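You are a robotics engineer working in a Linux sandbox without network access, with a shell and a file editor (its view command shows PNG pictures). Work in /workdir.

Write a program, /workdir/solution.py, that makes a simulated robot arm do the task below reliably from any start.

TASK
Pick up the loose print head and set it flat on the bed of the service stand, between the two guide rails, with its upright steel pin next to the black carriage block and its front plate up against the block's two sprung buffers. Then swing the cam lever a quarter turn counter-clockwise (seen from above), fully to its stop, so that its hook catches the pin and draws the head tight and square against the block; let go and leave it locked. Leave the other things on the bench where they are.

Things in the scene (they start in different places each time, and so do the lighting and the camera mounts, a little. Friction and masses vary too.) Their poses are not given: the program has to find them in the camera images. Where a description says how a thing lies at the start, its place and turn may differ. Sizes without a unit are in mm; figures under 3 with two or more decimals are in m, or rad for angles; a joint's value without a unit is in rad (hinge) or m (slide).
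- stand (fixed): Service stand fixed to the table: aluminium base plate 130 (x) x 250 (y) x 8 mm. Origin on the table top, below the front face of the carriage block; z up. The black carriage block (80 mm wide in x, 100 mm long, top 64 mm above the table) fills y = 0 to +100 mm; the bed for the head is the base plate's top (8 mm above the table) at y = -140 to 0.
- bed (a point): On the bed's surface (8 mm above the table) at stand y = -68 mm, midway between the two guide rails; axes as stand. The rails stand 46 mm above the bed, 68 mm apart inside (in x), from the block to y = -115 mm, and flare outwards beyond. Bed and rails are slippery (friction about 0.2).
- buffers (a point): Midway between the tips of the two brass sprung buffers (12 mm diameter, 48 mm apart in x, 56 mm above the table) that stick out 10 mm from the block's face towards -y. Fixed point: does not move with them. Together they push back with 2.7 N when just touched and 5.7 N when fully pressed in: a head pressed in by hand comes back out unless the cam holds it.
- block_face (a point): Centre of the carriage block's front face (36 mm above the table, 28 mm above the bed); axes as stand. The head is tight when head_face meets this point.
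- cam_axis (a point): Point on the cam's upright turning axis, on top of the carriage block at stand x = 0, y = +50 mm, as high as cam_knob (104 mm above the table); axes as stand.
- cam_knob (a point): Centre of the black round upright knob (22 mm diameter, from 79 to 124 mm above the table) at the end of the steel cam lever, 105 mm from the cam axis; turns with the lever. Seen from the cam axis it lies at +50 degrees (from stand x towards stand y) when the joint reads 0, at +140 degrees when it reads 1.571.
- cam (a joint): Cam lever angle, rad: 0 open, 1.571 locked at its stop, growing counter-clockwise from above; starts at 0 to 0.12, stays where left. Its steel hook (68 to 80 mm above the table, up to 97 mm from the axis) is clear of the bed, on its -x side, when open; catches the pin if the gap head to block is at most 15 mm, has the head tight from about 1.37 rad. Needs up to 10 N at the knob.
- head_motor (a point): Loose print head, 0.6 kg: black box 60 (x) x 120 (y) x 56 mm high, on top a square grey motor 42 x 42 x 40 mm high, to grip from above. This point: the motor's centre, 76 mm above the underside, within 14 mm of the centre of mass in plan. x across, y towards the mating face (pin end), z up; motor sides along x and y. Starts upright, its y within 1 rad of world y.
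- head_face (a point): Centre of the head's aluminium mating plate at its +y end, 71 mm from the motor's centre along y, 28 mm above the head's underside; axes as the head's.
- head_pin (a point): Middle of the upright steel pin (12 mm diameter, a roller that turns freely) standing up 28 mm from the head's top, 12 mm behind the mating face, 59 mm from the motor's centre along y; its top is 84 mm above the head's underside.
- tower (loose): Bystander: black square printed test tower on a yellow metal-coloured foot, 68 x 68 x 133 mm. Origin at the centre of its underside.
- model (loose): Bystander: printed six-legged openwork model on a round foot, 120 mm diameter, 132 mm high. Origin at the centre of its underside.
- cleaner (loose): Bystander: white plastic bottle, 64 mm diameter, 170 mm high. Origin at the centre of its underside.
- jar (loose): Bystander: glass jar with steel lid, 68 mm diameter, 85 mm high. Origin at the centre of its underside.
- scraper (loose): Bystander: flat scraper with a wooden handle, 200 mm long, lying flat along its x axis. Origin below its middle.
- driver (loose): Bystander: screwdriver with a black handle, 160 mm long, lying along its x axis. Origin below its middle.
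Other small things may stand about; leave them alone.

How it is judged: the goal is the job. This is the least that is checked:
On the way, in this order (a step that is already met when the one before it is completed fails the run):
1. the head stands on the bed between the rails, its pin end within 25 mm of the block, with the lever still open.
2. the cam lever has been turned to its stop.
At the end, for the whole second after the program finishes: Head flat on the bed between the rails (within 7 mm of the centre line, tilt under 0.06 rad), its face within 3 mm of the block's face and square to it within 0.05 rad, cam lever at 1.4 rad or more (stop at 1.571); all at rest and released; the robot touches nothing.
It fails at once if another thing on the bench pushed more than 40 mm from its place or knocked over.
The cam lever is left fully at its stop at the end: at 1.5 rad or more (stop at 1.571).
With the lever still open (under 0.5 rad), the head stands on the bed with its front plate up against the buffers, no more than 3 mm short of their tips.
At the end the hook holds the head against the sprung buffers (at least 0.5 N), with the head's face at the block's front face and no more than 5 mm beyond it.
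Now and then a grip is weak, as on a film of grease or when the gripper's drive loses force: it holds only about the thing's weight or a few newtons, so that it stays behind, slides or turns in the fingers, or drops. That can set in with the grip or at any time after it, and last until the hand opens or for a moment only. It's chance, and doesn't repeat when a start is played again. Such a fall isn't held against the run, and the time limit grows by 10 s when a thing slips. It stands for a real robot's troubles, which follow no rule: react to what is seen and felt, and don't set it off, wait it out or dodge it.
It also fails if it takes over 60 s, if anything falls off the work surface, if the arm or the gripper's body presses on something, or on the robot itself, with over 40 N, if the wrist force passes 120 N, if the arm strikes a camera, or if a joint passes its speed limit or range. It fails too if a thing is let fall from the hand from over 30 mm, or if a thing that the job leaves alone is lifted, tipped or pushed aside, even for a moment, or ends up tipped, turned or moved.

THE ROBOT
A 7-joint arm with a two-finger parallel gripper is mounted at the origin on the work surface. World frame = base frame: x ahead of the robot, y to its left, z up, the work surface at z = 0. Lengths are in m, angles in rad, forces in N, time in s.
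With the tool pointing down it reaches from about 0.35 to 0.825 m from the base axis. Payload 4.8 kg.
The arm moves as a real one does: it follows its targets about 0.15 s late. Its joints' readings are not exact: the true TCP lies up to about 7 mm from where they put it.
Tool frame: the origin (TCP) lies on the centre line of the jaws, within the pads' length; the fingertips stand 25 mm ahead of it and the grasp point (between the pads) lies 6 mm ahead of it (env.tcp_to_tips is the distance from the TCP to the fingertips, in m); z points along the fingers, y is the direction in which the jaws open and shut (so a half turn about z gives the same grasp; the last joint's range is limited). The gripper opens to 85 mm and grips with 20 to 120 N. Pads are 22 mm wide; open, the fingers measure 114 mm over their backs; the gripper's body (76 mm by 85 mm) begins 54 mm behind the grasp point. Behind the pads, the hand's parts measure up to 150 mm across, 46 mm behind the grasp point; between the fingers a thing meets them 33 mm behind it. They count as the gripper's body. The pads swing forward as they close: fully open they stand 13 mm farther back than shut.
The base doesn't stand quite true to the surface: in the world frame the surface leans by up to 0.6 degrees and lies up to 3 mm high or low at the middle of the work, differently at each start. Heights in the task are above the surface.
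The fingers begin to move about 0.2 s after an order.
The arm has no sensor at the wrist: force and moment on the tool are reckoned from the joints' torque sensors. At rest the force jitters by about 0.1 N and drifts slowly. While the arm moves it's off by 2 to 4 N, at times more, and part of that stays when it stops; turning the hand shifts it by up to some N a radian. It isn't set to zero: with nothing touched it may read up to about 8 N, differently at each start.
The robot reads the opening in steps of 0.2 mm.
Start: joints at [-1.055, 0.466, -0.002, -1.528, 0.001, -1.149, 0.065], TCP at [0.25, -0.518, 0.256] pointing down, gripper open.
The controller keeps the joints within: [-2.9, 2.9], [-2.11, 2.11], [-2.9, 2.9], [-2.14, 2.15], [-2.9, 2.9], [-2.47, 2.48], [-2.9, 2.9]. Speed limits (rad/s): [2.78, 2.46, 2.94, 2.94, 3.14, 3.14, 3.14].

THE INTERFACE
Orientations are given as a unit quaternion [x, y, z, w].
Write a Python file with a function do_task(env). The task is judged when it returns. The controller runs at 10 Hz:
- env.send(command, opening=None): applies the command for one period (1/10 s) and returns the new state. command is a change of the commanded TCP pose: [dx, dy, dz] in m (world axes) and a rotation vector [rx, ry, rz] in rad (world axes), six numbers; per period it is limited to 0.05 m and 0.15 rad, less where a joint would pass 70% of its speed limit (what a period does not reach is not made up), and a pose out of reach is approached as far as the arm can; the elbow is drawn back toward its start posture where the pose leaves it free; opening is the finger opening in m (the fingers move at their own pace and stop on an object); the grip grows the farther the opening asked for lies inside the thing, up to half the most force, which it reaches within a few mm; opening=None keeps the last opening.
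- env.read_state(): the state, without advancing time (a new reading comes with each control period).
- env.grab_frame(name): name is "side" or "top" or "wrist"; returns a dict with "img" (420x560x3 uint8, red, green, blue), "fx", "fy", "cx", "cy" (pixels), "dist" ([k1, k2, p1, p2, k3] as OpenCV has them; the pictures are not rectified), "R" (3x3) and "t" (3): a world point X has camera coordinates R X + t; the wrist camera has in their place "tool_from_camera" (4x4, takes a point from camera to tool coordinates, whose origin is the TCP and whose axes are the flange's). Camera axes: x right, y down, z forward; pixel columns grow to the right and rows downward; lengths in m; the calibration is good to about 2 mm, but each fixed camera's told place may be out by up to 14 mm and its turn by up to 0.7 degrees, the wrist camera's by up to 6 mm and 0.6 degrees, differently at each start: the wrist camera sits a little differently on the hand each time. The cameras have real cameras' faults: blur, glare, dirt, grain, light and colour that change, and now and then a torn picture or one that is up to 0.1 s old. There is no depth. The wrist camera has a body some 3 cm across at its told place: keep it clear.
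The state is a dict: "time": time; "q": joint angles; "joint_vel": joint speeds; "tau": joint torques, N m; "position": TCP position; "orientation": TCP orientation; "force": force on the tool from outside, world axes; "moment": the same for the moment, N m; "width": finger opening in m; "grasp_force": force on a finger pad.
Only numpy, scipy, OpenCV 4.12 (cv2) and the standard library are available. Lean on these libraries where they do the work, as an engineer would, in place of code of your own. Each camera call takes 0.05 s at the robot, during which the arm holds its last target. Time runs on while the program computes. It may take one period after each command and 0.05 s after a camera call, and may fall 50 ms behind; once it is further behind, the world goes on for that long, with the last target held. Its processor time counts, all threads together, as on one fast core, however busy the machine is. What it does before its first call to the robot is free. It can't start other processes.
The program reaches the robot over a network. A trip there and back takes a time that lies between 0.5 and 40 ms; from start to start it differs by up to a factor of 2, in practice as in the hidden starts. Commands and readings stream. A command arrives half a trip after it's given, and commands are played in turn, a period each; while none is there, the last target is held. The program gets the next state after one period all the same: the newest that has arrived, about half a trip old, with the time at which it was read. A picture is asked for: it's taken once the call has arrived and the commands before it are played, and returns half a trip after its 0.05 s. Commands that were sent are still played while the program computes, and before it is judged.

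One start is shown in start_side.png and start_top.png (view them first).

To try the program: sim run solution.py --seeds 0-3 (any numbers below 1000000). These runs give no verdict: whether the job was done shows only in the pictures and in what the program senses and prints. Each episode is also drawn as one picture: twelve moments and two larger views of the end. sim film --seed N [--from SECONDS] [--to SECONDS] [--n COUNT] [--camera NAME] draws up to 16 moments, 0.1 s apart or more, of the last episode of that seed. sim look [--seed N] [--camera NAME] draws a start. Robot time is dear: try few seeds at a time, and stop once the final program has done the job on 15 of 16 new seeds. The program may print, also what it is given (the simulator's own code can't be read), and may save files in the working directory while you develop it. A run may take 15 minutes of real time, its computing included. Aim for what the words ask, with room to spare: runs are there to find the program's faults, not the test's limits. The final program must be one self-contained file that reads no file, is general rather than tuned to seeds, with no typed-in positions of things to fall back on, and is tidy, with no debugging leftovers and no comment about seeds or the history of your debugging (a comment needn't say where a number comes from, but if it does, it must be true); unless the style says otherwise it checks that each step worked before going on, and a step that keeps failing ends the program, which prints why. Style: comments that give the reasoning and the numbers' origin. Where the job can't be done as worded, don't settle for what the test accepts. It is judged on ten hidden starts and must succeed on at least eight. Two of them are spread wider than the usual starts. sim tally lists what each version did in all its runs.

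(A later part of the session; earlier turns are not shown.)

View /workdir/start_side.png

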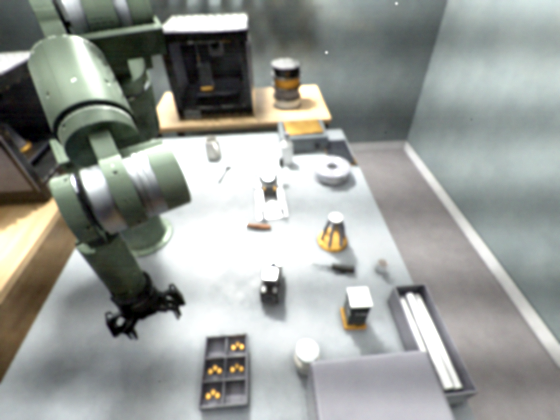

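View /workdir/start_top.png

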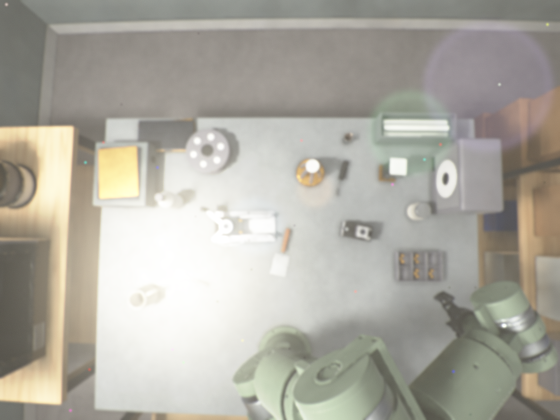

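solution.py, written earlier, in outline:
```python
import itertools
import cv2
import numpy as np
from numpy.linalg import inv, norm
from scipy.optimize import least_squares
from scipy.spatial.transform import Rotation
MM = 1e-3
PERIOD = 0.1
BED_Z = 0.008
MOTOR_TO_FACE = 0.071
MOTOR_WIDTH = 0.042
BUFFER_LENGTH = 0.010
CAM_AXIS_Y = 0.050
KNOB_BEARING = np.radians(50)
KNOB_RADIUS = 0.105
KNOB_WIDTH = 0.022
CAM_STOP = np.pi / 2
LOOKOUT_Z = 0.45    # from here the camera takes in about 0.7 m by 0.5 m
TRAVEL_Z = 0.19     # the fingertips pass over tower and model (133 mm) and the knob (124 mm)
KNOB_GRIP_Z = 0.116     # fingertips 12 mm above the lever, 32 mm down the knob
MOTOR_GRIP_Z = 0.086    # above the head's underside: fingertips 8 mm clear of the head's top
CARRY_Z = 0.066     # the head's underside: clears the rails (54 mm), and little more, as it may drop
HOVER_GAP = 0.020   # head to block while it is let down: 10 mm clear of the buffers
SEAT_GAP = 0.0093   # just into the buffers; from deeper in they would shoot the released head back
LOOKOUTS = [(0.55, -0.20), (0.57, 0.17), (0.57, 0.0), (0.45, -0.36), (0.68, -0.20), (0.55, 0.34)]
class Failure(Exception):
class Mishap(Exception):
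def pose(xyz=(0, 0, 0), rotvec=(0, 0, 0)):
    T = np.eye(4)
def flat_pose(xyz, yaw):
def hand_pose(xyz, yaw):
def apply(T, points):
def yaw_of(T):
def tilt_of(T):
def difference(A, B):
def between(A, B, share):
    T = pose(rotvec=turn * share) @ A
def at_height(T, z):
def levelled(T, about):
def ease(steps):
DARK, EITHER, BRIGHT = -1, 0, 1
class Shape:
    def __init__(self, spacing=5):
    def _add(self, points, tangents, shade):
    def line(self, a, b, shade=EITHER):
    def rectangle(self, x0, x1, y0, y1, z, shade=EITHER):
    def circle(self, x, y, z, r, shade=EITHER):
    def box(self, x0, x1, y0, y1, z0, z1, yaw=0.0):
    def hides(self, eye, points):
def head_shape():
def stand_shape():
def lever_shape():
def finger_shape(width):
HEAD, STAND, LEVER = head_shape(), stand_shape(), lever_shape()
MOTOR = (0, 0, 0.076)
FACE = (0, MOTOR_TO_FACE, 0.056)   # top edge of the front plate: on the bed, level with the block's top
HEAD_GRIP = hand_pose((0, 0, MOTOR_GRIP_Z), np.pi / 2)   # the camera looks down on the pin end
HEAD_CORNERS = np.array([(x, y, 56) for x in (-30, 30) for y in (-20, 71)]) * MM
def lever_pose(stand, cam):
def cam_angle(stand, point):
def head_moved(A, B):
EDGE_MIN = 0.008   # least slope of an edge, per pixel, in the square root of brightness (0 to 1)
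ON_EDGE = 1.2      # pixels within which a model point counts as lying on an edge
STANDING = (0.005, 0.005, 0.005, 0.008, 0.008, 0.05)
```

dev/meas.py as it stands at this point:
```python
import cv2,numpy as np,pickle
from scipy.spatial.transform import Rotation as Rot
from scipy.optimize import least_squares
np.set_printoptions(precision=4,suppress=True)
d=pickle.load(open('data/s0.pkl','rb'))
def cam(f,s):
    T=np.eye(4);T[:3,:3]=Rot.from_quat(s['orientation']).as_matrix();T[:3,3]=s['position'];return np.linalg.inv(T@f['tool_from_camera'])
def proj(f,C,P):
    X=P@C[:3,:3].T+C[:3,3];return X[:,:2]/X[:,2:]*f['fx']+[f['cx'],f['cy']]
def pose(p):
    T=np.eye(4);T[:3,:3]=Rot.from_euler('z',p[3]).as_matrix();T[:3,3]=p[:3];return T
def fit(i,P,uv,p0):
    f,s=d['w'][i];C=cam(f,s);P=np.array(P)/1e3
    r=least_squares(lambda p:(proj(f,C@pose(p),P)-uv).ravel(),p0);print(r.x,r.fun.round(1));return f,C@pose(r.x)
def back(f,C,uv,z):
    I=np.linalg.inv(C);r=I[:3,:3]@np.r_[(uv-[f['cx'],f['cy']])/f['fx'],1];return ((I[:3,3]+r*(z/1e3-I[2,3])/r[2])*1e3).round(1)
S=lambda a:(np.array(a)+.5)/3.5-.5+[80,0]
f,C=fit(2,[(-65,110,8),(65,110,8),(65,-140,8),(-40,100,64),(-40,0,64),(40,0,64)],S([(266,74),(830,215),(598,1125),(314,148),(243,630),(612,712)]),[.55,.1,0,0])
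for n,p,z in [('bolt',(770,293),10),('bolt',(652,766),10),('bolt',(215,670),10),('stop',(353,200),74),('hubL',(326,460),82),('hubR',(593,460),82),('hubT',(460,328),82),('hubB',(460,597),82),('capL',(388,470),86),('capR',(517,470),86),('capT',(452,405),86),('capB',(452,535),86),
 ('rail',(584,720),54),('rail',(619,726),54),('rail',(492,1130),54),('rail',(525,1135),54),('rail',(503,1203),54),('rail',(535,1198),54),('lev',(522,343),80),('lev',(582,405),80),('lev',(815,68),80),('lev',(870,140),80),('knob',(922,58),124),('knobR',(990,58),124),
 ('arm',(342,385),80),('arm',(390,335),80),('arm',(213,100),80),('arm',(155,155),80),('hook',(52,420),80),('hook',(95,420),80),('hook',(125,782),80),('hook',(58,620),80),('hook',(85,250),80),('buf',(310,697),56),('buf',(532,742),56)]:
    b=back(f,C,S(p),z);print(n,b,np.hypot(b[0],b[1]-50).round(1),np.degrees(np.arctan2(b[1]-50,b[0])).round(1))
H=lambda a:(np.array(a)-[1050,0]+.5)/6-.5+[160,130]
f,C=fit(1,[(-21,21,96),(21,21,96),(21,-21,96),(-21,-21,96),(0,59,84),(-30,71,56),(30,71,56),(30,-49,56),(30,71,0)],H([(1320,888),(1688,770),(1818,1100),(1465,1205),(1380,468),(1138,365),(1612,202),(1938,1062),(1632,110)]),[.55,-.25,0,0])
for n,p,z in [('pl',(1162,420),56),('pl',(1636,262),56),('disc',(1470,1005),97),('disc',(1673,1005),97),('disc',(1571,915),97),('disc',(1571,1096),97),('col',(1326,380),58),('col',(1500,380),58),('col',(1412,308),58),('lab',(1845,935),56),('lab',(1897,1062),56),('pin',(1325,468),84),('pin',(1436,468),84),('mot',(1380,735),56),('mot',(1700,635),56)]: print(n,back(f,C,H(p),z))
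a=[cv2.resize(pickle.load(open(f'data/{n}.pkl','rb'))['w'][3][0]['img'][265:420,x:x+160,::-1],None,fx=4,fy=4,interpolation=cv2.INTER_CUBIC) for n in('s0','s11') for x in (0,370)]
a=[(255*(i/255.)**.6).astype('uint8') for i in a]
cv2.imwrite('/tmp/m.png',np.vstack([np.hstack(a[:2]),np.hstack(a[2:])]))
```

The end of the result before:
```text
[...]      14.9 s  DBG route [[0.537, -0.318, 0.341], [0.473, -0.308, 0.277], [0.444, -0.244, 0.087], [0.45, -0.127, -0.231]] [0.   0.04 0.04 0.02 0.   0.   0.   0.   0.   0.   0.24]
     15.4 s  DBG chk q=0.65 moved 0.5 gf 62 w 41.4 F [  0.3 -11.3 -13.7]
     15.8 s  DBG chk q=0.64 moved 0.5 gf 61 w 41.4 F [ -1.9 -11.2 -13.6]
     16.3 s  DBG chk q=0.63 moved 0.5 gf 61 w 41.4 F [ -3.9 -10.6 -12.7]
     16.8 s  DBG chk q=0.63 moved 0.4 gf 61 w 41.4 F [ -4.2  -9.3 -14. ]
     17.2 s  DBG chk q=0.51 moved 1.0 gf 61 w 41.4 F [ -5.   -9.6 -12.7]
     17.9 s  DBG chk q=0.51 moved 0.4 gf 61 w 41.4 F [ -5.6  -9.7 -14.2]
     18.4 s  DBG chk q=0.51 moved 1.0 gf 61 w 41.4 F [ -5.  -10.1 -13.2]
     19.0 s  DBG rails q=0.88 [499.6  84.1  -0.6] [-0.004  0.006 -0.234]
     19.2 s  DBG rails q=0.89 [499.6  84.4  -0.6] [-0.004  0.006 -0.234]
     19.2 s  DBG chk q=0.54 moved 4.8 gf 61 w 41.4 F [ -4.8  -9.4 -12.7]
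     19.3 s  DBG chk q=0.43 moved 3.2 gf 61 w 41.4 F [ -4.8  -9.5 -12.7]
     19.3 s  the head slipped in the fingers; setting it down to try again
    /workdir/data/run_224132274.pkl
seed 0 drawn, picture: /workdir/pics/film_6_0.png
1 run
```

```bash
cd /workdir; cat > dev/lib.py <<'E'
import sys,pickle,glob,os; sys.path.insert(0,'/workdir')
from solution import *
np.set_printoptions(precision=3,suppress=True,linewidth=200)
def tool(s): return pose(s['position'],Rotation.from_quat(s['orientation']).as_rotvec())
def last(k=1): return pickle.load(open(sorted(glob.glob('/workdir/data/run_*'),key=os.path.getmtime)[-k],'rb'))
def at(fr,t): return min(fr,key=lambda a:abs(a[1]['time']-t))
def mk(fs,err):
    f,s=fs;return View(f,tool(s),pose(-np.array(err)*1e-3)@f['tool_from_camera'],finger_shape(s['width']))
def draw(v,items,z=2):
    im=cv2.resize(v.colour[...,::-1],None,fx=z,fy=z,interpolation=cv2.INTER_CUBIC)
    for sh,T in items:
        P=apply(T,sh.points);P=P[v.sees(P,items)]
        for u in v.project(P): cv2.circle(im,tuple((((u+.5)*z-.5)*16).astype(int)),20,(0,0,255),-1,cv2.LINE_AA,4)
    return im
def show(T): return np.r_[T[:3,3]*1e3,Rotation.from_matrix(T[:3,:3]).as_rotvec()].round(3)
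E
cat > dev/a.py <<'E'
from lib import *
fr,st=last()
e=[-4.3,2.9,-3.2]
v=mk(at(fr,13.8),e);H=pose((.5373,-.3182,-.0011),(-.03,-.004,.341));hold=inv(v.tool)@H
a=draw(v,[(HEAD,H)]);b=draw(v,[(HEAD,pose((.5364,-.3137,-.0017),(.009,.002,.34)))])
v=mk(at(fr,19.2),e);c=draw(v,[(HEAD,v.tool@hold),(STAND,pose((.4996,.0844,-.0006),(-.004,.006,-.234)))])
v=mk(at(fr,11.4),e);d=draw(v,[(HEAD,pose((.5364,-.3137,-.0017),(.009,.002,.34)))])
cv2.imwrite('/tmp/m.png',np.vstack([np.hstack([a,b]),np.hstack([c,d])]))
for c,o,s in st[-9:]: print(round(s['time'],2),c[:3]*1e3,s['position']*1e3,s['force'])
E
python3 dev/a.py
```

View /tmp/m.png

View /workdir/pics/film_6_0.png

```text
18.76 [0. 0. 0.] [479.105  -5.204 152.403] [ -5.409  -8.946 -12.835]
18.86 [0. 0. 0.] [478.852  -3.681 151.448] [ -5.192  -9.293 -12.738]
18.96 [0. 0. 0.] [478.697  -3.802 151.372] [ -4.938  -9.785 -12.666]
19.12 [0. 0. 0.] [478.656  -3.547 151.34 ] [ -4.777  -9.606 -12.612]
19.41 [ 0.  0. -4.] [478.728  -3.195 151.302] [ -4.93   -9.465 -12.707]
19.51 [ 0.  0. -4.] [478.679  -3.041 151.176] [ -5.115  -9.542 -12.362]
19.61 [ 0.  0. -4.] [481.643  -2.35  149.635] [ -4.832  -8.072 -11.949]
19.71 [ 0.  0. -4.] [484.046  -1.886 146.062] [ -5.382  -7.75  -10.979]
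19.81 [ 0.  0. -4.] [484.037  -2.535 140.801] [ -4.059  -7.738 -10.965]
```

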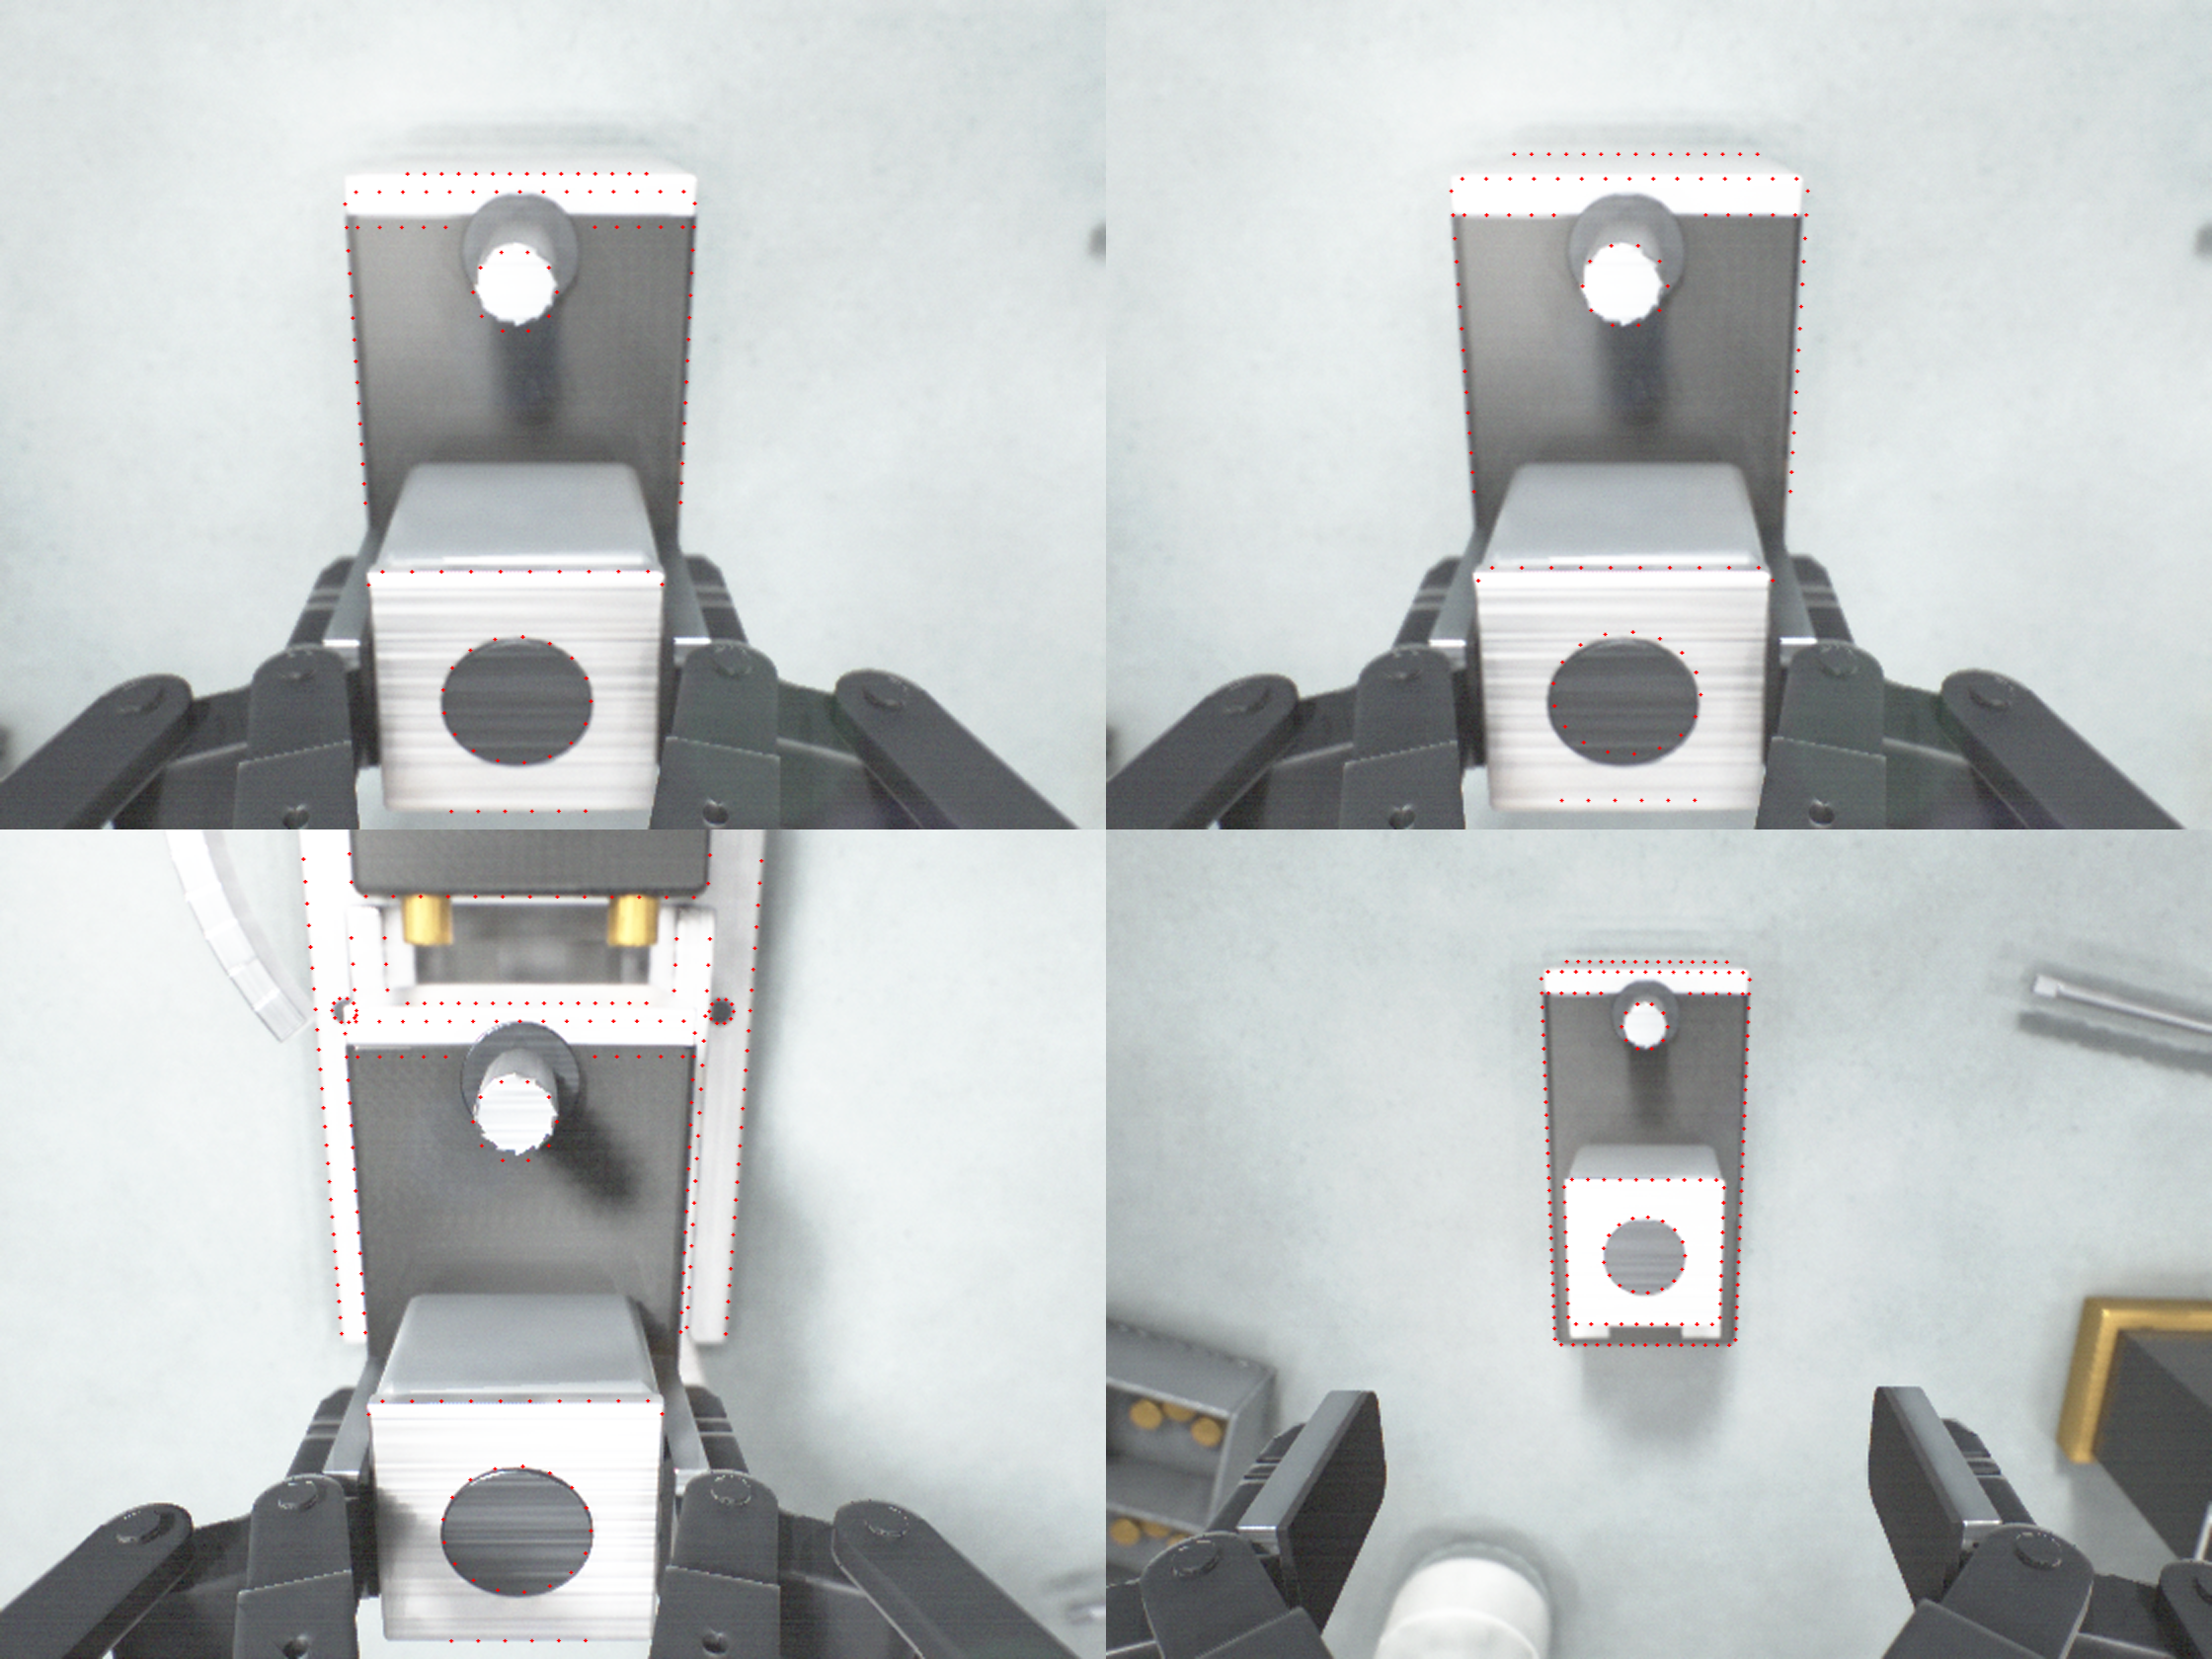

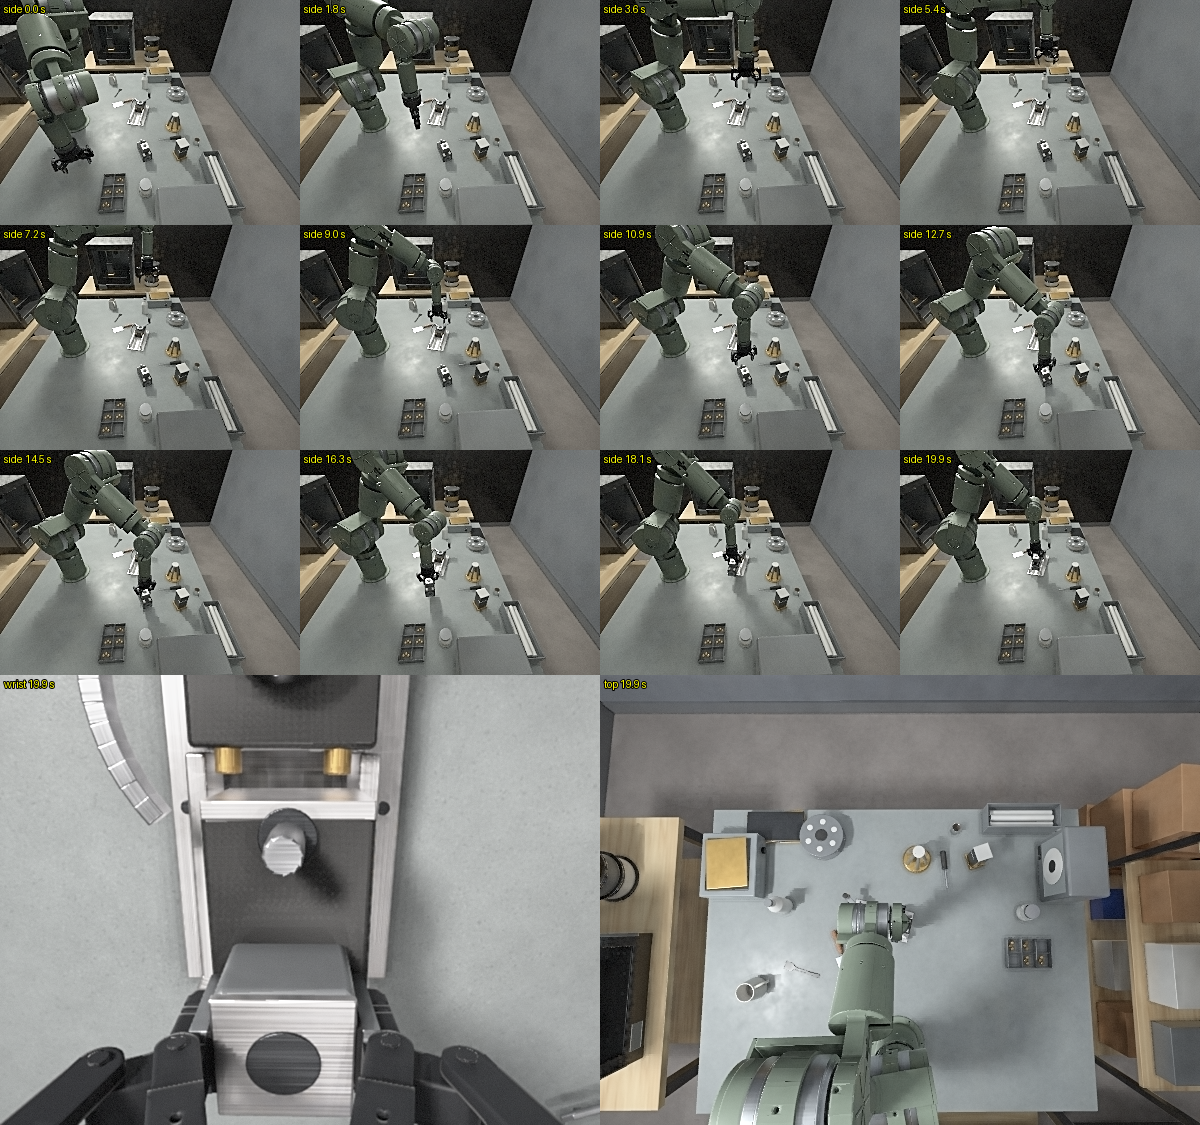

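```bash
cd /workdir; cat > dev/b.py <<'E'
from lib import *
fr,st=last()
t0,t1=float(sys.argv[1]),float(sys.argv[2])
g=st[0][2]['position'].copy()
for c,o,s in st:
    g=g+c[:3]
    if t0<s['time']<t1: print('%.2f'%s['time'],(c[:3]*1e3).round(1),'err',((s['position']-g)*1e3).round(1),'qd',s['joint_vel'].round(2),s['force'].round(1))
E
python3 dev/b.py 10.5 20
```

```text
10.54 [0. 0. 0.] err [-0.5  1.9 -1.4] qd [ 0.    0.    0.    0.03 -0.   -0.01 -0.01] [-2.  -9.4 -6.6]
10.64 [0. 0. 0.] err [ 0.2  1.4 -0.6] qd [ 0.   -0.    0.    0.02 -0.   -0.01 -0.01] [-2.  -9.7 -6.6]
10.74 [0. 0. 0.] err [ 0.8  1.2 -0.1] qd [ 0.   -0.    0.    0.01  0.   -0.01 -0.01] [-2.  -9.6 -6.4]
10.84 [0. 0. 0.] err [0.9 0.6 0.3] qd [ 0.   -0.   -0.03  0.01 -0.   -0.   -0.01] [-1.7 -9.3 -6.1]
10.94 [0. 0. 0.] err [-0.  -1.1  0.8] qd [ 0.   -0.   -0.03  0.    0.    0.   -0.01] [-1.3 -9.1 -6.2]
11.04 [0. 0. 0.] err [-0.7 -2.3  1.2] qd [ 0.01 -0.   -0.03  0.01  0.   -0.01 -0.01] [-1.  -9.1 -6.3]
11.14 [0. 0. 0.] err [-0.6 -2.4  1.5] qd [ 0.02 -0.   -0.02  0.01 -0.    0.   -0.01] [-1.3 -9.3 -6.4]
11.30 [0. 0. 0.] err [-0.1 -1.9  1.9] qd [ 0.01 -0.   -0.01  0.    0.02 -0.   -0.01] [-1.7 -9.9 -6.6]
11.69 [ 0.2 -0.1 -5.3] err [ 0.2 -0.5  7.2] qd [-0.    0.01 -0.    0.    0.   -0.    0.  ] [ -1.9 -10.4  -6.3]
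11.79 [  0.5  -0.2 -12.6] err [-0.6 -0.4 18.2] qd [ 0.01  0.05 -0.02  0.    0.01  0.09 -0.  ] [-2.3 -9.8 -5.5]
11.89 [  0.6  -0.2 -15. ] err [ 3.3 -2.5 27.2] qd [ 0.02  0.14 -0.03 -0.02  0.    0.26 -0.  ] [ -1.  -10.2  -4.1]
11.99 [  0.5  -0.2 -12.6] err [ 3.7 -2.6 25.6] qd [ 0.02  0.21 -0.02 -0.14  0.    0.27  0.  ] [ -0.3 -10.6  -4.5]
12.09 [ 0.2 -0.1 -5.3] err [ 0.5 -0.6 12.7] qd [ 0.01  0.21 -0.02 -0.12  0.    0.21 -0.  ] [ -0.7 -10.5  -5.1]
12.19 [ 0.  0. -3.] err [-1.8  0.8  2.6] qd [ 0.01  0.12 -0.01 -0.04  0.    0.12  0.  ] [ -1.1 -10.3  -6.1]
12.29 [ 0.   0.  -7.9] err [-1.2  0.5  5.8] qd [ 0.01  0.03 -0.01 -0.02  0.    0.11  0.02] [-2.1 -9.6 -5.1]
12.39 [  0.    0.  -10.7] err [ 0.9 -0.8 14.9] qd [ 0.01  0.02 -0.02 -0.04  0.    0.16 -0.  ] [-2.7 -9.4 -4.3]
12.49 [  0.    0.  -11.7] err [ 2.1 -1.5 21.2] qd [ 0.01  0.1  -0.02 -0.07 -0.    0.2   0.  ] [-1.2 -9.7 -3.6]
12.59 [  0.    0.  -10.7] err [ 1.7 -1.2 20.9] qd [ 0.01  0.18 -0.02 -0.07 -0.    0.21 -0.  ] [-0.9 -9.5 -4. ]
12.69 [ 0.   0.  -7.9] err [ 0.3 -0.4 14.7] qd [ 0.01  0.2  -0.02 -0.05  0.    0.18 -0.  ] [-1.2 -9.9 -4.7]
12.79 [ 0.  0. -3.] err [-1.2  0.3  5.4] qd [ 0.01  0.15 -0.01 -0.03 -0.    0.13  0.  ] [-0.4 -9.3 -5.1]
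12.89 [0. 0. 0.] err [-1.9  0.6 -1.4] qd [ 0.    0.05 -0.01 -0.01 -0.    0.06 -0.  ] [ -0.7 -10.   -4.8]
12.99 [0. 0. 0.] err [-1.4  0.4 -2.2] qd [ 0.01  0.01 -0.01 -0.    0.02  0.02 -0.  ] [ -0.8 -10.2  -4.2]
13.09 [0. 0. 0.] err [-1.2  0.5 -2.3] qd [ 0.   -0.   -0.01  0.    0.    0.01  0.  ] [ -0.8 -10.1  -4.3]
13.19 [0. 0. 0.] err [-1.1  0.3 -1.9] qd [ 0.01 -0.01 -0.01  0.    0.01  0.    0.  ] [ -0.8 -10.1  -4.8]
13.29 [0. 0. 0.] err [-0.8  0.2 -0.9] qd [ 0.   -0.02 -0.01  0.    0.    0.   -0.01] [ -1.2 -10.5  -5.6]
13.39 [0. 0. 0.] err [-0.6  0.   0. ] qd [ 0.   -0.01 -0.01 -0.    0.   -0.   -0.01] [ -1.4 -10.4  -5.8]
13.49 [0. 0. 0.] err [-0.3 -0.1  0.6] qd [ 0.01 -0.01 -0.01 -0.    0.01  0.   -0.  ] [-3.7 -8.4 21.6]
13.59 [0. 0. 0.] err [-0.4  0.   0.7] qd [ 0.   -0.   -0.01  0.    0.   -0.   -0.01] [ -1.  -10.8 -10. ]
13.76 [0. 0. 0.] err [-0.5  0.1  0.8] qd [-0.    0.   -0.    0.   -0.    0.   -0.01] [ -1.2 -10.4 -11.8]
13.93 [ 0.  -0.1  2.3] err [-0.6  0.2 -1.5] qd [-0.    0.   -0.01  0.    0.   -0.   -0.01] [ -1.4 -10.3 -12.5]
14.03 [ 0.  -0.2  6.2] err [-0.7  0.4 -7.7] qd [ 0.    0.   -0.   -0.    0.01  0.   -0.01] [ -1.5 -10.3 -13.2]
14.12 [ 0.  -0.3  8.9] err [ -2.2   1.4 -15. ] qd [ 0.   -0.06 -0.    0.03  0.01 -0.16 -0.01] [ -1.5 -10.2 -14.5]
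14.22 [ 0.  -0.3 10.6] err [ -2.4   1.7 -18.4] qd [-0.   -0.13  0.    0.07  0.01 -0.18 -0.01] [ -2.2  -9.9 -14.8]
14.39 [ 0.  -0.3 11.2] err [  1.4  -0.2 -10.5] qd [-0.   -0.13 -0.    0.05  0.   -0.13 -0.01] [ -1.3 -10.9 -13.8]
14.49 [ 0.  -0.3 10.6] err [  1.1   0.3 -12.3] qd [ 0.   -0.11  0.    0.05  0.01 -0.19 -0.01] [ -1.3 -10.9 -14.3]
14.59 [ 0.  -0.3  8.9] err [  0.5   0.8 -12.8] qd [-0.   -0.11 -0.    0.08  0.01 -0.19 -0.01] [ -2. -11. -15.]
14.69 [ 0.  -0.2  6.2] err [ 0.8  0.8 -9.8] qd [-0.   -0.11 -0.    0.07  0.01 -0.16 -0.01] [ -1.6 -10.4 -15.1]
14.86 [ 0.  -0.1  2.3] err [ 1.8  0.3 -0.9] qd [ 0.   -0.05  0.    0.02  0.   -0.06 -0.  ] [ -1.4 -10.8 -14.1]
15.02 [-1.7 -0.3  0. ] err [2.2 0.4 0.9] qd [-0.02 -0.    0.    0.    0.   -0.01 -0.01] [ -1.1 -10.4 -14.5]
15.12 [-4.8 -0.8  0. ] err [6.6 0.5 0.8] qd [-0.02 -0.   -0.   -0.    0.01  0.   -0.03] [ -0.9 -10.3 -14.2]
15.22 [-7.7 -0.9  0. ] err [13.5  0.7  1.5] qd [-0.03 -0.04 -0.01 -0.06  0.03  0.   -0.06] [  0.7 -10.4 -13.5]
15.32 [-10.3  -0.4   0. ] err [17.5  0.4  1.2] qd [-0.03 -0.1  -0.07 -0.23  0.04  0.13 -0.08] [  1.3 -11.  -12.9]
15.47 [-12.4   1.    0. ] err [13.1 -1.4  1.2] qd [-0.02 -0.13 -0.06 -0.2   0.03  0.1  -0.05] [ -1.7 -10.8 -13.8]
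15.57 [-13.5   3.8   0. ] err [19.6 -5.1  2.1] qd [-0.   -0.14 -0.09 -0.26  0.08  0.15 -0.01] [  0.8 -12.  -13.2]
15.68 [-13.1   7.4   0. ] err [ 20.4 -10.6   1.4] qd [-0.   -0.18 -0.13 -0.37  0.09  0.17 -0.  ] [  1.5 -10.6 -13.6]
15.78 [-11.1  11.2   0. ] err [ 16.2 -18.3   0.9] qd [ 0.09 -0.21 -0.17 -0.41  0.11  0.18  0.19] [ -0.3 -11.  -14. ]
15.94 [-8.3 13.9  0. ] err [  7.  -19.1   2.6] qd [ 0.16 -0.15 -0.1  -0.23  0.06  0.12  0.27] [ -2.8 -10.1 -13.4]
16.04 [-5.7 15.6  0. ] err [  9.7 -25.1   2.9] qd [ 0.26 -0.12 -0.14 -0.27  0.1   0.15  0.44] [ -1.1 -12.  -12.6]
16.14 [-3.6 16.5  0. ] err [  7.  -27.2   1.6] qd [ 0.34 -0.15 -0.17 -0.33  0.1   0.14  0.55] [ -2.7 -11.1 -13.1]
16.24 [-2.  16.8  0. ] err [  3.4 -27.6   0.9] qd [ 0.38 -0.15 -0.16 -0.29  0.09  0.12  0.62] [ -3.2 -11.  -12.5]
16.41 [-0.7 16.6  0. ] err [  0.6 -20.4   2.2] qd [ 0.24 -0.09 -0.08 -0.13  0.04  0.06  0.46] [ -4.4 -10.6 -13. ]
16.51 [ 0.2 16.1  0. ] err [  0.6 -25.6   2.4] qd [ 0.33 -0.06 -0.11 -0.14  0.06  0.07  0.6 ] [ -2.8 -11.2 -13.2]
16.61 [ 0.8 15.3  0. ] err [ -0.9 -26.2   1.6] qd [ 0.39 -0.07 -0.11 -0.16  0.06  0.07  0.65] [ -3.6 -10.2 -13.4]
16.71 [ 1.2 14.2  0. ] err [ -2.1 -24.4   1.2] qd [ 0.39 -0.06 -0.09 -0.13  0.05  0.05  0.65] [ -4.8  -9.5 -13.6]
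16.88 [ 1.4 12.8  0. ] err [ -1.8 -15.9   1.7] qd [ 0.21 -0.03 -0.04 -0.05  0.02  0.03  0.42] [ -4.   -9.9 -13.2]
16.98 [ 1.5 11.1  0. ] err [ -2.  -18.4   1.7] qd [ 0.25 -0.02 -0.05 -0.05  0.03  0.02  0.48] [ -4.5 -11.4 -13.4]
17.07 [1.3 9.1 0. ] err [ -2.3 -17.1   1.4] qd [ 0.27 -0.01 -0.05 -0.05  0.03  0.02  0.47] [ -4.2  -9.7 -12.1]
17.18 [1.1 6.8 0. ] err [ -2.1 -13.6   1.3] qd [ 0.23 -0.01 -0.04 -0.03  0.02  0.01  0.4 ] [ -5.   -9.6 -12.8]
17.33 [0.7 4.3 0. ] err [-1.  -6.9  1.3] qd [ 0.1  -0.   -0.01 -0.01  0.01  0.01  0.21] [ -5.   -9.8 -13.3]
17.43 [0.2 1.5 0. ] err [-0.5 -4.9  1.3] qd [ 0.08 -0.   -0.01 -0.01  0.    0.01  0.15] [ -5.1 -10.7 -13.2]
17.53 [0.7 2.8 0. ] err [-0.7 -5.   1.1] qd [ 0.05  0.    0.   -0.01  0.    0.    0.1 ] [ -5.5 -11.3 -13.8]
17.63 [1.8 7.8 0. ] err [ -2.2 -10.2   0.9] qd [ 0.07  0.   -0.   -0.01 -0.    0.01  0.12] [ -5.9 -11.5 -14.3]
17.73 [ 2.8 11.6  0. ] err [ -4.1 -16.8   0.6] qd [ 0.15  0.    0.   -0.01  0.    0.    0.2 ] [ -6.3 -11.1 -14. ]
17.83 [ 3.4 14.4  0. ] err [ -5.7 -22.    0.5] qd [ 0.24 -0.01  0.02 -0.01 -0.    0.    0.27] [ -6.6 -10.4 -13.6]
17.99 [ 3.8 16.   0. ] err [ -4.2 -17.    0.5] qd [ 0.2  -0.01  0.05 -0.   -0.02  0.    0.24] [ -4.9  -8.9 -12.6]
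18.09 [ 3.9 16.6  0. ] err [ -5.6 -22.8   0.7] qd [ 0.26  0.    0.03  0.   -0.04  0.    0.33] [ -4.8 -10.4 -12.2]
18.19 [ 3.8 16.   0. ] err [ -6.7 -24.2   0.4] qd [ 0.31 -0.    0.05 -0.   -0.02  0.    0.36] [ -5.2 -10.1 -13.3]
18.29 [ 3.4 14.4  0. ] err [ -7.7 -22.2   0.1] qd [ 0.31 -0.    0.05 -0.   -0.03  0.    0.35] [ -4.3  -9.9 -13.3]
18.46 [ 2.8 11.6  0. ] err [ -6.5 -12.5   0.4] qd [ 0.14  0.    0.03  0.06 -0.03  0.    0.21] [ -5.6 -10.  -12.8]
18.56 [1.8 7.8 0. ] err [ -4.1 -13.1   1.9] qd [ 0.14  0.03  0.03  0.08 -0.03 -0.04  0.21] [ -5.6 -10.5 -12.2]
18.66 [0.7 2.8 0. ] err [-1.2 -7.8  2.1] qd [ 0.13  0.04  0.03  0.06 -0.02 -0.02  0.15] [ -5.   -9.3 -12.7]
18.76 [0. 0. 0.] err [-0.1 -2.1  0.9] qd [ 0.06  0.04  0.02  0.02 -0.01 -0.01  0.07] [ -5.4  -8.9 -12.8]
18.86 [0. 0. 0.] err [-0.3 -0.5 -0.1] qd [ 0.    0.01 -0.    0.   -0.01 -0.01  0.02] [ -5.2  -9.3 -12.7]
18.96 [0. 0. 0.] err [-0.5 -0.7 -0.1] qd [-0.    0.   -0.    0.   -0.   -0.    0.01] [ -4.9  -9.8 -12.7]
19.12 [0. 0. 0.] err [-0.5 -0.4 -0.2] qd [-0.   -0.    0.01  0.   -0.01 -0.    0.  ] [ -4.8  -9.6 -12.6]
19.41 [ 0.  0. -4.] err [-0.4 -0.   3.8] qd [ 0. -0. -0. -0.  0. -0.  0.] [ -4.9  -9.5 -12.7]
19.51 [ 0.  0. -4.] err [-0.5  0.1  7.7] qd [-0.    0.01  0.01 -0.    0.    0.01 -0.  ] [ -5.1  -9.5 -12.4]
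19.61 [ 0.  0. -4.] err [ 2.5  0.8 10.1] qd [ 0.    0.05  0.02 -0.    0.    0.12  0.  ] [ -4.8  -8.1 -11.9]
19.71 [ 0.  0. -4.] err [ 4.9  1.3 10.6] qd [-0.01  0.08  0.01 -0.    0.    0.11 -0.  ] [ -5.4  -7.8 -11. ]
19.81 [ 0.  0. -4.] err [4.9 0.6 9.3] qd [-0.02  0.09  0.01 -0.06 -0.    0.1  -0.02] [ -4.1  -7.7 -11. ]
```

```bash
cd /workdir; cat > dev/desc.py <<'E'
ns={}
exec(open('/workdir/solution.py').read(),ns);globals().update({k:v for k,v in ns.items() if k!='do_task'})
def do_task(env):
    a=Arm(env)
    a.travel(hand_pose((.48,-.1,.26),1.4))
    for vmax,gain in ((.012,0),(.012,.7),(.03,.7),(.03,0)):
        a.move(hand_pose((.47,-.06,.26),1.4));a.reach(hand_pose((.48,0,.26),1.4),speed=.18)
        T=a.goal.copy();z=T[2,3];v=0;o=[]
        for i in range(22):
            v=min(v+.004,vmax if i<14 else .035);z-=v*.1
            e=a.state['position']-T[:3,3];e[2]=0
            a.step(pose(-gain*e)@at_height(T,z));o.append((a.state['position']-T[:3,3])*1e3)
        o=np.array(o).round(1);print(vmax,gain);[print('  ',*r) for r in o.T]
E
sim run dev/desc.py --seeds 0
cat > dev/geo.py <<'E'
from lib import *
fr,st=last()
names='bx by0 py bz pl mx my0 my1 mz dz dr pz pr piny'.split()
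g0=np.array([30,-49,71,56,65,21,-21,21,96,97,11,84,6,59.])
sg=np.array([.5,.5,.05,.05,1,1,1,1,2,2,1,1,1,.3])
def build(g):
    bx,by0,py,bz,pl,mx,my0,my1,mz,dz,dr,pz,pr,piny=g
    L=lambda a,b,n,s=0:(np.array(a)+np.outer((np.arange(n)+.5)/n,np.array(b)-a),np.tile((np.array(b)-a)/norm(np.array(b)-a),(n,1)),np.full(n,s))
    def C(x,y,z,r,n,s):
        a=np.arange(n)*2*np.pi/n;return np.c_[x+r*np.cos(a),y+r*np.sin(a),z+0*a],np.c_[-np.sin(a),np.cos(a),0*a],np.full(n,s)
    E=[L((bx,by0,bz),(bx,py,bz),25),L((bx,py,bz),(-bx,py,bz),15),L((-bx,py,bz),(-bx,by0,bz),25),L((-bx,by0,bz),(bx,by0,bz),15),L((bx,pl,bz),(11,pl,bz),6,-1),L((-11,pl,bz),(-bx,pl,bz),6,-1),
       L((-mx,my0,mz),(mx,my0,mz),10),L((mx,my0,mz),(mx,my1,mz),10),L((mx,my1,mz),(-mx,my1,mz),10),L((-mx,my1,mz),(-mx,my0,mz),10),C(0,0,dz,dr,20,-1),C(0,piny,pz,pr,14,1)]
    return np.vstack([e[0] for e in E])*1e-3,np.vstack([e[1] for e in E]),np.hstack([e[2] for e in E])
e=[-4.3,2.9,-3.2]
H=pose((.5364,-.3137,-.0012),(.005,.002,.34));v=mk(at(fr,13.8),e);hold=inv(v.tool)@H
V=[(v,H),(mk(at(fr,11.4),e),H)]+[(w,w.tool@hold) for w in (mk(at(fr,t),e) for t in (15.4,16.8))]
for n,i,e,p in (('s0',1,e,(537.1,-313.6,0,.337)),('s8',3,(-2.3,-.9,-2.6),(399.1,-337.7,-4.1,-.923)),('s11',3,(-5.6,2.8,.6),(460,-354.4,-4.2,-.458))):
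    w=mk(pickle.load(open(f'data/{n}.pkl','rb'))['w'][i],e);V.append((w,fit(w,HEAD,flat_pose(np.array(p[:3])*1e-3,p[3]),STANDING)[0]))
x=np.zeros(len(g0)+6*len(V));S=np.array([.003]*3+[.008,.008,.02])
Ts=lambda x:[T@pose(*(x[len(g0)+6*k:][:6]*S).reshape(2,3)) for k,(w,T) in enumerate(V)]
for reach in (6,4,3,3):
    P,t,sh=build(g0+x[:len(g0)]*sg);M=[]
    for (w,_),T in zip(V,Ts(x)):
        seen=w.sees(apply(T,P),[(HEAD,T@pose((0,0,-.001)))]);px,n,f=w.find_edges(apply(T,P[seen]),t[seen]@T[:3,:3].T,sh[seen],reach);M.append((np.where(seen)[0][f],px[f],n[f]))
    def r(x):
        P=build(g0+x[:len(g0)]*sg)[0]
        return np.hstack([((w.project(apply(T,P[i]))-px)*n).sum(1) for (w,_),T,(i,px,n) in zip(V,Ts(x),M)]+[x*.5])
    x=least_squares(r,x,loss='cauchy',f_scale=.7).x
    print(dict(zip(names,(g0+x[:len(g0)]*sg).round(1).tolist())),np.median(abs(r(x))))
for T in Ts(x):print(show(T))
E
python3 dev/geo.py
```

```text
seed 0: ran (19.81 s)
  peaks (forces smoothed over 0.04 s; joint_speed as a share of its limit): {'wrist_N': 1.35, 'joint_speed': 0.24}
  printed:
    0.012 0
       0.6 0.4 -0.0 -0.8 -1.8 -1.1 -0.7 -0.4 -0.2 -0.1 0.0 0.0 0.1 0.2 0.3 0.6 1.2 2.0 3.1 4.2 2.9 1.2
       -0.7 -0.5 -0.5 -0.5 -0.6 -0.5 -0.5 -0.4 -0.4 -0.4 -0.4 -0.4 -0.4 -0.4 -0.4 -0.4 -0.3 -0.3 -0.2 -0.1 -0.2 -0.3
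       0.9 0.5 -0.2 -1.2 -2.4 -3.7 -4.9 -6.0 -7.2 -8.4 -9.6 -10.8 -12.0 -13.1 -14.3 -15.5 -16.9 -18.6 -20.6 -23.0 -27.1 -31.7
    0.012 0.7
       0.3 0.0 -0.3 -0.7 -0.3 0.9 1.8 2.7 2.4 0.3 -1.0 -0.7 -0.5 -0.1 0.5 1.5 1.2 -0.1 -0.6 -0.1 0.6 0.4
       0.0 -1.0 -1.2 -0.7 -0.4 -0.6 -1.1 -0.6 -0.0 0.1 -0.2 -0.5 -0.5 -0.3 -0.1 -0.1 -0.2 -0.3 -0.3 -0.2 -0.1 -0.2
       0.6 0.8 0.4 -0.5 -1.7 -2.8 -3.6 -4.1 -4.9 -6.9 -8.6 -10.2 -12.4 -14.2 -15.0 -15.3 -16.6 -19.2 -22.0 -25.1 -28.8 -32.7
    0.03 0.7
       0.1 0.1 0.1 -0.0 0.8 2.5 3.3 1.2 -1.1 -1.0 0.5 1.4 0.5 -0.8 -0.6 0.5 1.0 0.3 -0.6 -0.5 0.3 0.7
       -0.1 -0.1 0.3 0.8 0.3 -0.6 -0.9 -0.7 -0.7 -0.8 -0.6 0.2 0.1 -0.5 -0.7 -0.5 -0.3 -0.3 -0.4 -0.4 -0.2 -0.1
       0.4 0.4 0.3 -0.3 -1.2 -2.4 -4.2 -7.9 -11.5 -14.2 -17.2 -20.9 -24.8 -27.8 -29.9 -32.4 -36.2 -40.6 -44.4 -47.4 -50.4 -54.1
    0.03 0
       -0.0 0.0 0.0 -0.1 0.9 2.8 3.7 2.3 0.9 0.6 0.6 0.4 0.3 0.2 0.2 0.3 0.2 0.2 0.1 0.1 0.1 0.2
       -0.3 -0.3 -0.3 -0.4 -0.1 0.5 0.6 -0.3 -1.0 -1.2 -1.5 -0.9 -0.8 -0.7 -0.6 -0.5 -0.5 -0.4 -0.4 -0.4 -0.4 -0.4
       0.4 0.4 0.3 -0.1 -1.1 -2.4 -4.3 -7.8 -11.5 -14.7 -17.7 -21.0 -24.0 -27.1 -30.1 -33.2 -36.7 -40.3 -43.9 -47.3 -50.8 -54.3
seed 0 drawn, picture: /workdir/pics/film_7_0.png
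1 run
{'bx': 29.6, 'by0': -48.5, 'py': 71.0, 'bz': 56.0, 'pl': 64.2, 'mx': 20.7, 'my0': -21.0, 'my1': 20.7, 'mz': 97.3, 'dz': 99.0, 'dr': 11.0, 'pz': 84.6, 'pr': 5.6, 'piny': 58.6} 0.25891107774871097
{'bx': 29.7, 'by0': -48.7, 'py': 71.0, 'bz': 56.0, 'pl': 64.2, 'mx': 20.7, 'my0': -21.3, 'my1': 20.5, 'mz': 97.3, 'dz': 99.3, 'dr': 11.1, 'pz': 84.4, 'pr': 5.6, 'piny': 58.4} 0.2572585931794962
{'bx': 29.7, 'by0': -48.7, 'py': 71.0, 'bz': 56.0, 'pl': 64.2, 'mx': 20.7, 'my0': -21.3, 'my1': 20.5, 'mz': 97.3, 'dz': 99.3, 'dr': 11.1, 'pz': 84.3, 'pr': 5.6, 'piny': 58.4} 0.25031377122641596
{'bx': 29.7, 'by0': -48.7, 'py': 71.0, 'bz': 56.0, 'pl': 64.2, 'mx': 20.7, 'my0': -21.3, 'my1': 20.5, 'mz': 97.3, 'dz': 99.3, 'dr': 11.1, 'pz': 84.3, 'pr': 5.6, 'piny': 58.4} 0.24858167276405352
[ 535.699 -313.884   -0.49    -0.004    0.003    0.34 ]
[ 536.404 -313.373   -0.1     -0.001    0.001    0.34 ]
[ 523.187 -318.55    66.601   -0.003    0.001    0.339]
[ 442.592 -184.367   67.401   -0.005    0.003   -0.079]
[ 537.1   -313.842   -0.035    0.004   -0.003    0.345]
[ 400.097 -340.615   -7.42     0.002   -0.021   -0.913]
[ 459.637 -354.259   -6.069    0.002   -0.01    -0.464]
```

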